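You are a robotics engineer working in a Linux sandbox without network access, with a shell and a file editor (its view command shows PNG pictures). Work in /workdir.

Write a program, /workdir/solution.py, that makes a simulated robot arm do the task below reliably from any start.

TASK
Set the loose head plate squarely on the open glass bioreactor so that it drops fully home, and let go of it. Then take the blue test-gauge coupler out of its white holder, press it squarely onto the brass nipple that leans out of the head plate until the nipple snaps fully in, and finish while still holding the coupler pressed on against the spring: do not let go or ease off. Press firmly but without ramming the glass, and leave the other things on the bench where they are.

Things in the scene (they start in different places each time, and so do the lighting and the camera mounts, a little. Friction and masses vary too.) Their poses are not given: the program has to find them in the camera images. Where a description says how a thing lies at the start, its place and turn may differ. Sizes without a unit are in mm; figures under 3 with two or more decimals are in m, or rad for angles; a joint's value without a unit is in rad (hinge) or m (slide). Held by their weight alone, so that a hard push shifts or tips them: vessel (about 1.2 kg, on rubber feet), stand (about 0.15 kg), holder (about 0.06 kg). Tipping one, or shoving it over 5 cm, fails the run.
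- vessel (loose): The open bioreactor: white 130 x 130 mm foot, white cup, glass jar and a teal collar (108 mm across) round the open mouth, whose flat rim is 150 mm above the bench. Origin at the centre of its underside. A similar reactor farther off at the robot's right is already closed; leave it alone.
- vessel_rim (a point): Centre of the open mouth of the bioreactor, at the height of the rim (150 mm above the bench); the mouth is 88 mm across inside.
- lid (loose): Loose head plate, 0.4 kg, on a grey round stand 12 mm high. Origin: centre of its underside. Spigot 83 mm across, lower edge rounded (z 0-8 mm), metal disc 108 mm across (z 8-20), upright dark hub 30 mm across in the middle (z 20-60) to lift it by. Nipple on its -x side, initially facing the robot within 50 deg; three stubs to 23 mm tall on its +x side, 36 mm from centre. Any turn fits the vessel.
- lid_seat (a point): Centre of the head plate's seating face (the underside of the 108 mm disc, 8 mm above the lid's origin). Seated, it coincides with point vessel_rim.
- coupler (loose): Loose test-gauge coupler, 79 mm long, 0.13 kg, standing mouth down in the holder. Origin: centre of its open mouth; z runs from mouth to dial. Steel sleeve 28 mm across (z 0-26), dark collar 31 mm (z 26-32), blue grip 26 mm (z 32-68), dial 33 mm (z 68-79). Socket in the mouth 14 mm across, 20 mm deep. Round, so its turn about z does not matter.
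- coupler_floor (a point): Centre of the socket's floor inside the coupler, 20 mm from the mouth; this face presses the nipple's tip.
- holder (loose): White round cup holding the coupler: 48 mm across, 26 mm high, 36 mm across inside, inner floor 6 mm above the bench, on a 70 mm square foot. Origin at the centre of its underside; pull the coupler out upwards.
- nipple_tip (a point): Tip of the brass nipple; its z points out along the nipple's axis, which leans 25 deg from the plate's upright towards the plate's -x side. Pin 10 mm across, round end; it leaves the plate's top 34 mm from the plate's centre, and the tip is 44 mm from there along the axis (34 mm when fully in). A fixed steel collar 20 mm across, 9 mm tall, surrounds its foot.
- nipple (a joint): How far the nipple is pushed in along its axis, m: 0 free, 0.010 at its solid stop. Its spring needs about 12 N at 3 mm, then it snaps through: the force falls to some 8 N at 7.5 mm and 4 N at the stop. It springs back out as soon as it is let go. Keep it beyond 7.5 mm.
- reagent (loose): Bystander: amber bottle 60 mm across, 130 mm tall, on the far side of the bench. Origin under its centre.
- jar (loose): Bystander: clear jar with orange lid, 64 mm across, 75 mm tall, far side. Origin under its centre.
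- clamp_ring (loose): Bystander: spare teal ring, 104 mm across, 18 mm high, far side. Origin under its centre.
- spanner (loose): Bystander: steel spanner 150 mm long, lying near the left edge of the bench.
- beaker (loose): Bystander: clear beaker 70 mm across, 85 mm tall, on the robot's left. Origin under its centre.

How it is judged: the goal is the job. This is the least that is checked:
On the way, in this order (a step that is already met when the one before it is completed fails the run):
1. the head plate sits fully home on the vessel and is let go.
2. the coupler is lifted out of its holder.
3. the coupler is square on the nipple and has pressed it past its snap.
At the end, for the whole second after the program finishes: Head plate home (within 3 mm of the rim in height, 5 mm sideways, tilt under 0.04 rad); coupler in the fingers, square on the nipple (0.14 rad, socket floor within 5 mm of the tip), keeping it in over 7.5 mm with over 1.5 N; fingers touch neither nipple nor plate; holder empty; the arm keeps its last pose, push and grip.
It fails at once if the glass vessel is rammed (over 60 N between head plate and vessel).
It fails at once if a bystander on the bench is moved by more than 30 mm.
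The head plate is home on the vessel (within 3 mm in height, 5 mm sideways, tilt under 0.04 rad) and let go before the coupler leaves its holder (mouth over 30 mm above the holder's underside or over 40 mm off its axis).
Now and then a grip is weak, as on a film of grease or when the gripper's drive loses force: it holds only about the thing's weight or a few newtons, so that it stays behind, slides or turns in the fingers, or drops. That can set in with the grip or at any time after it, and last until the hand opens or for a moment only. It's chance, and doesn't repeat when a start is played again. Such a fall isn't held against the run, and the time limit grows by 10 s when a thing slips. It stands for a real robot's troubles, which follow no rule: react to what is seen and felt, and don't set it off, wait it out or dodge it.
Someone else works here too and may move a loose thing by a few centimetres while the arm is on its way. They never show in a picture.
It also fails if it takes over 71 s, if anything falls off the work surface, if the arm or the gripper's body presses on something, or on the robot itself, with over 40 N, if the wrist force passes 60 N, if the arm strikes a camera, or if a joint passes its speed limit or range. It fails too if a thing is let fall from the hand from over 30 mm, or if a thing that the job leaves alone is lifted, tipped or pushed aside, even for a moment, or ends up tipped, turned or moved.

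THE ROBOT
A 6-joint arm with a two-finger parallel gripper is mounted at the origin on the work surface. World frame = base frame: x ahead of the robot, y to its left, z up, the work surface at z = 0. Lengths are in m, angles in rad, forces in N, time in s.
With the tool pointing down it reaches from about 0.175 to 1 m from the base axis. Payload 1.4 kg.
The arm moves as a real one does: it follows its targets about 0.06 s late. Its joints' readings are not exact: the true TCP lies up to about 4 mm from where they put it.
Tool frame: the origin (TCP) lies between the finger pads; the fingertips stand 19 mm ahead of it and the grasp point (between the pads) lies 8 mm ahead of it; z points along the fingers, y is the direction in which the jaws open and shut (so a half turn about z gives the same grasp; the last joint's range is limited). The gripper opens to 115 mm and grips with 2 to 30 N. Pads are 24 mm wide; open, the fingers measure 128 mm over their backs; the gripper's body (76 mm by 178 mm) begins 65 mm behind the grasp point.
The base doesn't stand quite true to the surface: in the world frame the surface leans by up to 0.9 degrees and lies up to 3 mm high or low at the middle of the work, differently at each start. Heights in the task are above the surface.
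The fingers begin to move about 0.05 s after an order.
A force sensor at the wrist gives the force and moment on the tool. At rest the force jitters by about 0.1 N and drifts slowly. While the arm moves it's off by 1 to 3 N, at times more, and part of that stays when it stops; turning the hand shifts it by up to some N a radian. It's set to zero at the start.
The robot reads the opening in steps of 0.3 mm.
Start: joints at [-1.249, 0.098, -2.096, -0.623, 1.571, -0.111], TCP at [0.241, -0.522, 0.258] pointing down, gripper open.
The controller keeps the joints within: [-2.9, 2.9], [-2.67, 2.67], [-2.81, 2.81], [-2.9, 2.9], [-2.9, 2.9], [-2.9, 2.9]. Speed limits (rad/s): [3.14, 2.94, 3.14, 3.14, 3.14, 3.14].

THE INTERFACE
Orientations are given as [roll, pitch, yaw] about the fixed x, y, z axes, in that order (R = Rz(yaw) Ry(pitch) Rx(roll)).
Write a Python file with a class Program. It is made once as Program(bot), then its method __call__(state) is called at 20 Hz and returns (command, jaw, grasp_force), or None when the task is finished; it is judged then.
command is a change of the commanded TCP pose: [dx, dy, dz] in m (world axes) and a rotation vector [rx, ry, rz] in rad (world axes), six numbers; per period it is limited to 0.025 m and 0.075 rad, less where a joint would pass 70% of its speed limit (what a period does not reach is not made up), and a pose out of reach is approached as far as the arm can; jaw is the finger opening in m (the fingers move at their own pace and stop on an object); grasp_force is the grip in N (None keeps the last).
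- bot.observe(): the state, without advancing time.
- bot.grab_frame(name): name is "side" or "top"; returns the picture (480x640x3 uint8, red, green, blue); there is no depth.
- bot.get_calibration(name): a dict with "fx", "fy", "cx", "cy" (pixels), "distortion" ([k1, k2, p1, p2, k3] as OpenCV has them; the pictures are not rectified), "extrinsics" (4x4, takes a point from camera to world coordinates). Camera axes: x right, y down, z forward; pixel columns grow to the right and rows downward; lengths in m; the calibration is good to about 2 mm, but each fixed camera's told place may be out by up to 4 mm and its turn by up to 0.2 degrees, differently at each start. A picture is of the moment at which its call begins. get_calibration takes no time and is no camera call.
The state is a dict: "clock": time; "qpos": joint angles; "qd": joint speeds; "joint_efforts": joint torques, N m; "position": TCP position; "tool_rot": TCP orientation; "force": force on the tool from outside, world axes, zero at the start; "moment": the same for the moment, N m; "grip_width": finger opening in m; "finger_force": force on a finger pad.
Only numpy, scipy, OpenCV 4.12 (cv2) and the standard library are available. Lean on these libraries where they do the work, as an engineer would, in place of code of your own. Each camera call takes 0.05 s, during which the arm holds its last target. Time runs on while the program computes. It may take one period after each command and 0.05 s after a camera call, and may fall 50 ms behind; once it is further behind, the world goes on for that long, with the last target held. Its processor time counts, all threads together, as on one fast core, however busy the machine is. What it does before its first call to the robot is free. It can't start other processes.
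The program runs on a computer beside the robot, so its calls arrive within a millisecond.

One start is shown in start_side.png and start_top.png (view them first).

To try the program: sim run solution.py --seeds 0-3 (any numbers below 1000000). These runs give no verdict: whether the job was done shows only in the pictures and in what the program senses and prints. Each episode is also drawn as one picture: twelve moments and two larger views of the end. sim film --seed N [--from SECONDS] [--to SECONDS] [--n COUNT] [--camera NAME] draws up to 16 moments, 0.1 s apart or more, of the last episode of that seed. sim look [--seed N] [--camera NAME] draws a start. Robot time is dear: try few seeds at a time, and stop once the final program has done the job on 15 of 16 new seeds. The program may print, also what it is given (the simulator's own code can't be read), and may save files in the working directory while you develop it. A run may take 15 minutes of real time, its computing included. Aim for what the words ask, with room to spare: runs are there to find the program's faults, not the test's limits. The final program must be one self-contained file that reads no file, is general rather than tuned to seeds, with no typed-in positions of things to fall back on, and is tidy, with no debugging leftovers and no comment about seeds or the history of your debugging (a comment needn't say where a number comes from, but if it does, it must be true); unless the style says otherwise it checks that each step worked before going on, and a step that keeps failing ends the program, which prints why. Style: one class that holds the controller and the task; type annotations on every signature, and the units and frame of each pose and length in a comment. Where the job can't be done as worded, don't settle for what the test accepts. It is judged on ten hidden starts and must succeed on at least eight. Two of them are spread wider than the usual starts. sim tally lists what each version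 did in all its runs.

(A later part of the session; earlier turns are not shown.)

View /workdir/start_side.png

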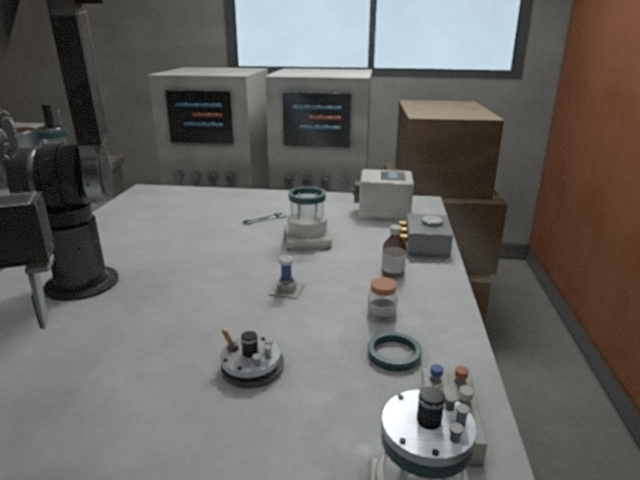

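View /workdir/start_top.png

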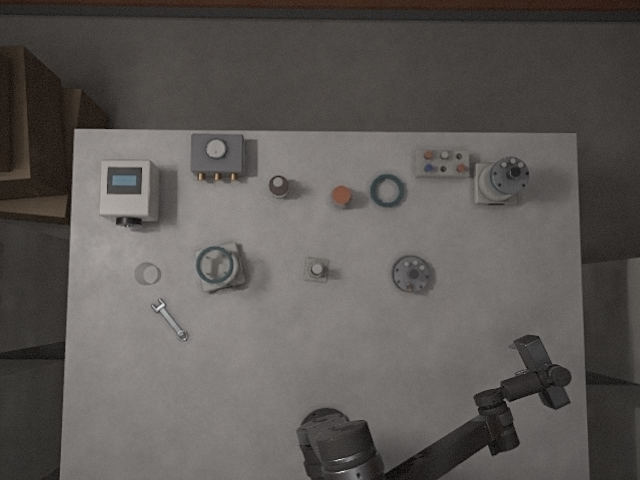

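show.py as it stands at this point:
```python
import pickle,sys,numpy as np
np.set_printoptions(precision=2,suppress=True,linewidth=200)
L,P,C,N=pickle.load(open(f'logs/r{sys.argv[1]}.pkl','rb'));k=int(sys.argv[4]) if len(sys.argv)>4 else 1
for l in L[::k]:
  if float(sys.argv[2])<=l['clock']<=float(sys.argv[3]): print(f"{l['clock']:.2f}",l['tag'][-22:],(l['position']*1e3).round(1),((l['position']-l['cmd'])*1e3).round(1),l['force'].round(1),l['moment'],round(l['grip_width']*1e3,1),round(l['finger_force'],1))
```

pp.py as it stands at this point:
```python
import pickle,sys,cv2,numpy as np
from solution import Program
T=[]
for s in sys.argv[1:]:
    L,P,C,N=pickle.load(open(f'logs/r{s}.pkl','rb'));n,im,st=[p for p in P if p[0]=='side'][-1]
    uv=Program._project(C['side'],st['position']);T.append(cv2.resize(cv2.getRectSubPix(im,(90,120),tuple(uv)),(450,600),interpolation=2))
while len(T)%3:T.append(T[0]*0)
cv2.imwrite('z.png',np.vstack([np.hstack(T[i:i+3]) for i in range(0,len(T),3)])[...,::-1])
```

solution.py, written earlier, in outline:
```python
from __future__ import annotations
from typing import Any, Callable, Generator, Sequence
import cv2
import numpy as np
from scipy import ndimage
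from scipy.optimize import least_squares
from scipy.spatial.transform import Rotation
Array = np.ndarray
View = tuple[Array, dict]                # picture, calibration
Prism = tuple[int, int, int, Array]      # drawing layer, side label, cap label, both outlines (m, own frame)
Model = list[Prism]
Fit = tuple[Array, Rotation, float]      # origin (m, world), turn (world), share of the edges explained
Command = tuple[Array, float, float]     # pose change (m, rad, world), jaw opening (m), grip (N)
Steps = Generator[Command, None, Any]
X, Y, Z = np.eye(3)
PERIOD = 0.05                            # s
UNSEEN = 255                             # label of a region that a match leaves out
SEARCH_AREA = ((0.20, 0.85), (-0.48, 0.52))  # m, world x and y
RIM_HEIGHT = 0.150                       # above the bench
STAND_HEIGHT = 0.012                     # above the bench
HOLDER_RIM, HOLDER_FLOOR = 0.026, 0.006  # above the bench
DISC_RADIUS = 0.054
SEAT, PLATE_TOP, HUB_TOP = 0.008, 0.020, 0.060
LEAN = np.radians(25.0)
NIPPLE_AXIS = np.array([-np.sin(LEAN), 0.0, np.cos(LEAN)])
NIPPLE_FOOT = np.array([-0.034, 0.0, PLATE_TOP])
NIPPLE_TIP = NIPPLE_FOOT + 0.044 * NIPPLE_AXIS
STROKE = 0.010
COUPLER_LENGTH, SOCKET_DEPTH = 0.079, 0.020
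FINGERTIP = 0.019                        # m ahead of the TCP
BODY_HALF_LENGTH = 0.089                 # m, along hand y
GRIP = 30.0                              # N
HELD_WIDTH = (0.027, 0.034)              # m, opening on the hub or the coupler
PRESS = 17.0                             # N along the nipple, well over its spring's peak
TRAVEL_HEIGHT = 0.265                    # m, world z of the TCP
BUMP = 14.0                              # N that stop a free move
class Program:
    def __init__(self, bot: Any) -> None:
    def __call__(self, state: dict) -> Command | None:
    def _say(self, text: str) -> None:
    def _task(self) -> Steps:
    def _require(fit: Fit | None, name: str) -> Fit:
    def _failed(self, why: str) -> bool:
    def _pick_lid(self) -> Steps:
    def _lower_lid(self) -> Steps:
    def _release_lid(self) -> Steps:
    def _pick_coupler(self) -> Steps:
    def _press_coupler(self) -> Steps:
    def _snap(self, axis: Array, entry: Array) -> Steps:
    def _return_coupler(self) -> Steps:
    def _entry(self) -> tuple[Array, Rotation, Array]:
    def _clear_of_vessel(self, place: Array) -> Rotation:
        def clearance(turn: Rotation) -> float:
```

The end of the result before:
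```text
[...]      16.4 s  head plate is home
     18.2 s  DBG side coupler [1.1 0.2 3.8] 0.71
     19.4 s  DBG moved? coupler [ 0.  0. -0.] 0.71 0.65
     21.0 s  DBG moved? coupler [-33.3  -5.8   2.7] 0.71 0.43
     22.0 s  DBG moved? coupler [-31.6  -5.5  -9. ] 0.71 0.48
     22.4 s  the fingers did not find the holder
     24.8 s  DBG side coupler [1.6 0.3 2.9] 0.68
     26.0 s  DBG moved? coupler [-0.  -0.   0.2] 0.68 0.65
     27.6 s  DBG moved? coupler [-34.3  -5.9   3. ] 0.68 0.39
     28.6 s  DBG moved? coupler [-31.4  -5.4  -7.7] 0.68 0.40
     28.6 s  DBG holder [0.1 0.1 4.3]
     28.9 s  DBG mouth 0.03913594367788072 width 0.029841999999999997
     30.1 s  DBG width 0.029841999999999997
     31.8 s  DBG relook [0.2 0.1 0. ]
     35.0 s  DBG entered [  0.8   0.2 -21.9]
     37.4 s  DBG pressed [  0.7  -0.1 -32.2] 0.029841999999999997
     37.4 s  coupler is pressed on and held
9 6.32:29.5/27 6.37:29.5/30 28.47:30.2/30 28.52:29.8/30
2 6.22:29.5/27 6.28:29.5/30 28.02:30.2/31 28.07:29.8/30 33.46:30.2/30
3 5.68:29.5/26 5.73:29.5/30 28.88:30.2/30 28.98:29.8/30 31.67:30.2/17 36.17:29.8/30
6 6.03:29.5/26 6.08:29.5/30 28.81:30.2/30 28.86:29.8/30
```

```bash
cd /workdir; python3 show.py 3 31.3 32.0; python3 show.py 3 32 37 3; python3 pp.py 9 2 3 6
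```

View /workdir/z.png

```text
31.32 _press_coupler/_wait [524.5 122.5 264.8] [-0.8  0.3 -0.5] [-0.1 -0.2 -1.5] [-0.05  0.31 -0.  ] 29.8 29.4
31.67 oupler/_approach/_move [525.  122.2 266. ] [-0.4 -0.   1.1] [-0.1  0.1 -1.8] [-0.05  0.33  0.  ] 30.2 16.7
31.72 oupler/_approach/_move [525.2 122.3 266.2] [-1.  -0.2  2.9] [-0.3 -0.1 -1.4] [-0.05  0.35 -0.  ] 30.2 15.9
31.77 oupler/_approach/_move [526.1 122.3 265.9] [-1.9 -0.4  6. ] [-0.4 -0.4 -1.1] [-0.05  0.34  0.  ] 30.2 15.8
31.82 oupler/_approach/_move [527.8 122.5 264.2] [-2.3 -0.8  8.5] [-0.5  0.1 -0.9] [-0.05  0.33  0.01] 30.2 15.8
31.87 oupler/_approach/_move [530.1 122.7 260.1] [-2.2 -1.   8.7] [-0.1 -0.1 -1.6] [-0.05  0.32  0.01] 30.2 15.8
31.92 oupler/_approach/_move [532.4 123.1 254.4] [-1.6 -1.   6.2] [ 0.3  0.3 -2.4] [-0.05  0.32 -0.01] 30.2 15.8
31.97 oupler/_approach/_move [534.1 123.3 248.5] [-0.8 -1.   2. ] [ 0.2 -0.2 -2.2] [-0.05  0.32  0.  ] 30.2 15.8
32.07 oupler/_approach/_wait [535.  123.6 241.8] [-0.1 -0.7 -4.4] [-0.   0.1 -2.7] [-0.04  0.36 -0.  ] 30.2 15.8
32.22 oupler/_approach/_wait [535.2 124.1 245.6] [ 0.2 -0.2 -0.6] [-0.3  0.  -1.4] [-0.05  0.32  0.01] 30.2 15.8
32.37 ss_coupler/_snap/_push [535.3 124.5 247.8] [-0.1  0.1  2.4] [-0.5 -0.2 -1.5] [-0.04  0.33 -0.01] 30.2 15.8
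32.52 ss_coupler/_snap/_push [535.7 124.8 245.8] [-0.7  0.2  2.7] [-0.3 -0.2 -1.7] [-0.05  0.32  0.  ] 30.2 15.8
32.67 ss_coupler/_snap/_push [536.4 124.9 241.6] [-1.1  0.1  0.9] [-0.1 -0.1 -1.5] [-0.06  0.35  0.  ] 30.2 15.8
32.82 ss_coupler/_snap/_push [537.8 125.1 239.2] [-0.8  0.1  0.8] [-0.1  0.1 -1.3] [-0.05  0.33 -0.  ] 30.2 15.8
32.97 ss_coupler/_snap/_push [539.  125.4 237. ] [-0.7  0.1  1. ] [-0.1 -0.2 -1.5] [-0.05  0.33  0.  ] 30.2 15.8
33.12 ss_coupler/_snap/_push [540.  125.6 234.7] [-0.7  0.1  1. ] [-0.8  0.1 -1.1] [-0.06  0.41  0.01] 30.2 15.8
33.27 ss_coupler/_snap/_push [540.9 125.8 232.3] [-0.8  0.1  0.9] [-0.6  0.1 -1.6] [-0.05  0.43  0.  ] 30.2 15.8
33.42 ss_coupler/_snap/_push [542.1 126.  230.2] [-0.7  0.1  0.9] [-0.6 -0.2 -1.6] [-0.04  0.43  0.01] 30.2 15.8
33.57 ss_coupler/_snap/_push [543.1 126.3 227.9] [-0.7  0.1  1. ] [-0.5 -0.2 -1.4] [-0.05  0.43  0.02] 30.2 15.8
33.72 ss_coupler/_snap/_push [544.2 126.5 225.7] [-0.7  0.1  1.1] [-0.6  0.3 -1.7] [-0.03  0.44  0.01] 30.2 15.8
33.87 ss_coupler/_snap/_push [545.3 126.7 223.3] [-0.7  0.1  1. ] [-0.8  0.4 -1.7] [-0.05  0.43  0.02] 30.2 15.8
34.02 ss_coupler/_snap/_push [546.4 126.9 220.9] [-0.7  0.2  1. ] [-0.8 -0.1 -1.6] [-0.04  0.45  0.01] 30.2 15.8
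34.17 ss_coupler/_snap/_push [547.5 127.1 218.7] [-0.6  0.2  1.1] [-0.3 -0.  -0.5] [-0.03  0.28  0.01] 30.2 15.9
34.32 ss_coupler/_snap/_push [548.6 127.3 217.3] [0.1 0.3 0.6] [-0.9  0.1  0.8] [-0.01  0.31  0.02] 30.2 15.8
34.47 ss_coupler/_snap/_push [548.6 127.3 217.2] [-0.   0.2  0.7] [-1.1  0.1  0.9] [-0.01  0.31  0.02] 30.2 15.8
34.62 ss_coupler/_snap/_push [548.7 127.3 217.2] [-0.1  0.2  1. ] [-1.1  0.1  0.9] [-0.02  0.32  0.02] 30.2 15.8
34.77 ss_coupler/_snap/_push [548.7 127.3 216.7] [-0.2  0.2  0.7] [-1.2  0.   1.1] [-0.03  0.3   0.02] 30.2 15.8
34.92 ss_coupler/_snap/_push [548.6 127.3 216.2] [-0.3  0.2  0.4] [-1.  -0.2  1.2] [-0.05  0.31  0.  ] 30.2 15.8
35.07 ss_coupler/_snap/_push [548.6 127.4 215.8] [-0.4  0.2  0.3] [-1.3 -0.1  0.9] [-0.05  0.33 -0.  ] 30.2 15.8
35.22 ss_coupler/_snap/_push [548.6 127.4 215.5] [-0.5  0.2  0.2] [-1.2 -0.1  0.8] [-0.04  0.34  0.01] 30.2 15.8
35.37 ss_coupler/_snap/_push [548.6 127.4 215.1] [-0.6  0.2  0. ] [-1.1 -0.2  0.9] [-0.04  0.34  0.01] 30.2 15.8
35.52 ss_coupler/_snap/_push [548.9 127.4 215. ] [-0.5  0.2  0.2] [-1.6 -0.1  0.9] [-0.05  0.37  0.  ] 30.2 15.8
35.67 ss_coupler/_snap/_push [549.  127.4 214.8] [-0.4  0.2  0.2] [-1.2 -0.2  0.9] [-0.06  0.35  0.01] 30.2 15.8
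35.82 ss_coupler/_snap/_push [549.2 127.5 214.6] [-0.4  0.2  0.2] [-1.4 -0.2  0.8] [-0.06  0.37  0.  ] 30.2 15.8
35.97 ss_coupler/_snap/_push [549.3 127.4 214.4] [-0.4  0.1  0.2] [-1.5 -0.3  0.7] [-0.06  0.38  0.  ] 30.2 15.8
36.12 ss_coupler/_snap/_push [549.4 127.5 214.2] [-0.4  0.2  0.3] [-1.5 -0.2  0.6] [-0.06  0.39 -0.  ] 30.2 15.8
36.27 ss_coupler/_snap/_push [549.6 127.6 214. ] [-0.3  0.2  0.3] [-1.4 -0.4  0.9] [-0.08  0.36  0.  ] 29.8 30.0
36.42 ss_coupler/_snap/_push [549.7 127.6 213.9] [-0.3  0.3  0.4] [-2.  -0.4  1.5] [-0.07  0.39 -0.01] 29.8 30.0
36.57 ss_coupler/_snap/_push [549.8 127.6 213.8] [-0.3  0.2  0.4] [-2.4 -0.4  2.1] [-0.06  0.42 -0.  ] 29.8 30.0
36.72 ss_coupler/_snap/_push [549.8 127.6 213.7] [-0.2  0.3  0.4] [-2.5 -0.4  2.4] [-0.06  0.41 -0.  ] 29.8 30.0
36.87 ss_coupler/_snap/_push [550.2 127.7 213.3] [-0.5  0.2  1.3] [-4.6 -0.7  4.3] [-0.08  0.59  0.01] 29.8 30.0
```

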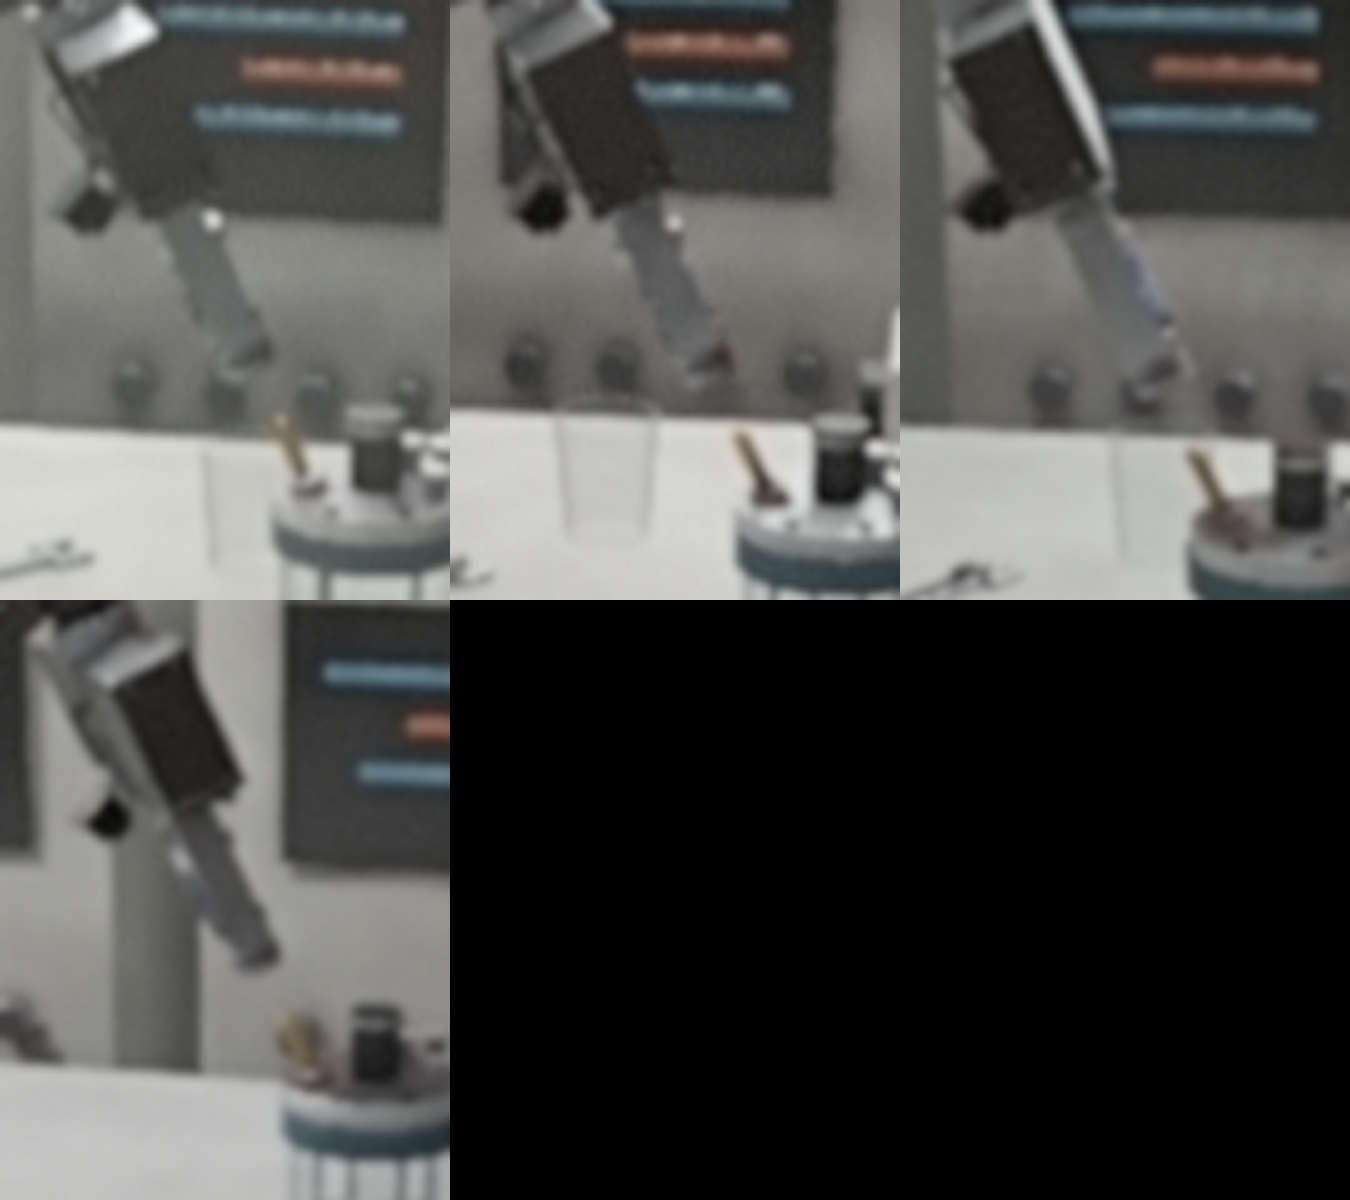

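```bash
cd /workdir; sim tally; python3 show.py 3 36.05 36.4; python3 show.py 3 30.5 31.4 2; sim film --seed 3 --from 31 --to 39 --n 6 --camera side
```

```text
version 1, dump.py: 1 runs, on seeds 0; peak wrist force 0 N, highest fall 0 mm, largest shift of a thing to be left alone 0 mm
version 2, dump.py: 11 runs, on seeds 1-11; peak wrist force 0 N, highest fall 0 mm, largest shift of a thing to be left alone 0 mm
version 3, exp1.py: 1 runs, on seeds 0; peak wrist force 12 N, highest fall 0 mm, largest shift of a thing to be left alone 0 mm
version 4, exp2.py: 1 runs, on seeds 0; peak wrist force 9 N, highest fall 0 mm, largest shift of a thing to be left alone 0 mm
version 5, exp3.py: 3 runs, on seeds 0,4,8; peak wrist force 2 N, highest fall 0 mm, largest shift of a thing to be left alone 0 mm
version 6, dev.py: 5 runs, on seeds 0-1,4-5,9; peak wrist force 16 N, highest fall 1 mm, largest shift of a thing to be left alone 0 mm
version 7, dev.py: 4 runs, on seeds 2-3,6,9; peak wrist force 16 N, highest fall 0 mm, largest shift of a thing to be left alone 0 mm
The program as it stands hasn't run.
36.07 ss_coupler/_snap/_push [549.4 127.5 214.2] [-0.4  0.2  0.3] [-1.4 -0.2  0.7] [-0.07  0.38  0.  ] 30.2 15.8
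36.12 ss_coupler/_snap/_push [549.4 127.5 214.2] [-0.4  0.2  0.3] [-1.5 -0.2  0.6] [-0.06  0.39 -0.  ] 30.2 15.8
36.17 ss_coupler/_snap/_push [549.4 127.5 214.1] [-0.4  0.2  0.3] [-1.7 -0.5  0.7] [-0.1   0.4  -0.02] 29.8 30.0
36.22 ss_coupler/_snap/_push [549.5 127.5 214. ] [-0.4  0.2  0.3] [-1.5 -0.3  0.7] [-0.09  0.37 -0.01] 29.8 30.0
36.27 ss_coupler/_snap/_push [549.6 127.6 214. ] [-0.3  0.2  0.3] [-1.4 -0.4  0.9] [-0.08  0.36  0.  ] 29.8 30.0
36.32 ss_coupler/_snap/_push [549.6 127.6 214. ] [-0.3  0.2  0.4] [-1.5 -0.3  1. ] [-0.07  0.36  0.  ] 29.8 30.0
36.37 ss_coupler/_snap/_push [549.7 127.6 213.9] [-0.3  0.2  0.4] [-1.8 -0.3  1.2] [-0.07  0.37  0.  ] 29.8 30.0
30.57 _press_coupler/_move [458.8  46.1 265.8] [ -9.7 -11.5   0.7] [ 0.4 -1.3 -1.5] [-0.02  0.12 -0.01] 29.8 29.4
30.68 _press_coupler/_move [475.8  66.  265.4] [-10.5 -11.8   0.3] [ 0.  -0.1 -1.3] [-0.01  0.17  0.01] 29.8 29.4
30.77 _press_coupler/_move [492.6  86.3 263.8] [-10.1 -10.3  -1.3] [ 0.5 -0.3 -0.6] [0.01 0.2  0.  ] 29.8 29.4
30.88 _press_coupler/_move [507.  103.7 261.3] [-8.3 -7.3 -3.9] [ 0.7  0.3 -1.5] [0.01 0.25 0.02] 29.8 29.4
30.98 _press_coupler/_move [517.6 115.7 259.6] [-5.1 -3.6 -5.6] [ 0.1  0.7 -1.2] [0.01 0.26 0.02] 29.8 29.4
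31.07 _press_coupler/_move [522.9 121.5 258.9] [-2.2 -0.6 -6.4] [ 0.7  0.3 -1.7] [-0.01  0.3   0.01] 29.8 29.4
31.18 _press_coupler/_wait [524.2 122.4 260.4] [-1.1  0.2 -4.9] [-0.1 -0.  -1.8] [-0.05  0.32  0.  ] 29.8 29.4
31.27 _press_coupler/_wait [524.3 122.5 263.5] [-0.9  0.3 -1.7] [-0.4  0.2 -1.6] [-0.05  0.33  0.01] 29.8 29.4
picture: /workdir/pics/part_0_3.png
```

```bash
cd /workdir; cat > pt.py <<'E'
import pickle,sys,cv2,numpy as np
from solution import Program
T=[]
for s in sys.argv[1:]:
    L,P,C,N=pickle.load(open(f'logs/r{s}.pkl','rb'));n,im,st=[p for p in P if p[0]=='top'][-1]
    uv=Program._project(C['top'],st['position']);T.append(cv2.resize(cv2.getRectSubPix(im,(50,50),tuple(uv)),(450,450),interpolation=2))
while len(T)%4:T.append(T[0]*0)
cv2.imwrite('z.png',(np.vstack([np.hstack(T[i:i+4]) for i in range(0,len(T),4)])[...,::-1]*1.7).clip(0,255).astype('u1'))
E
python3 pt.py 0 1 4 5 9 2 3 6
```

View /workdir/z.png

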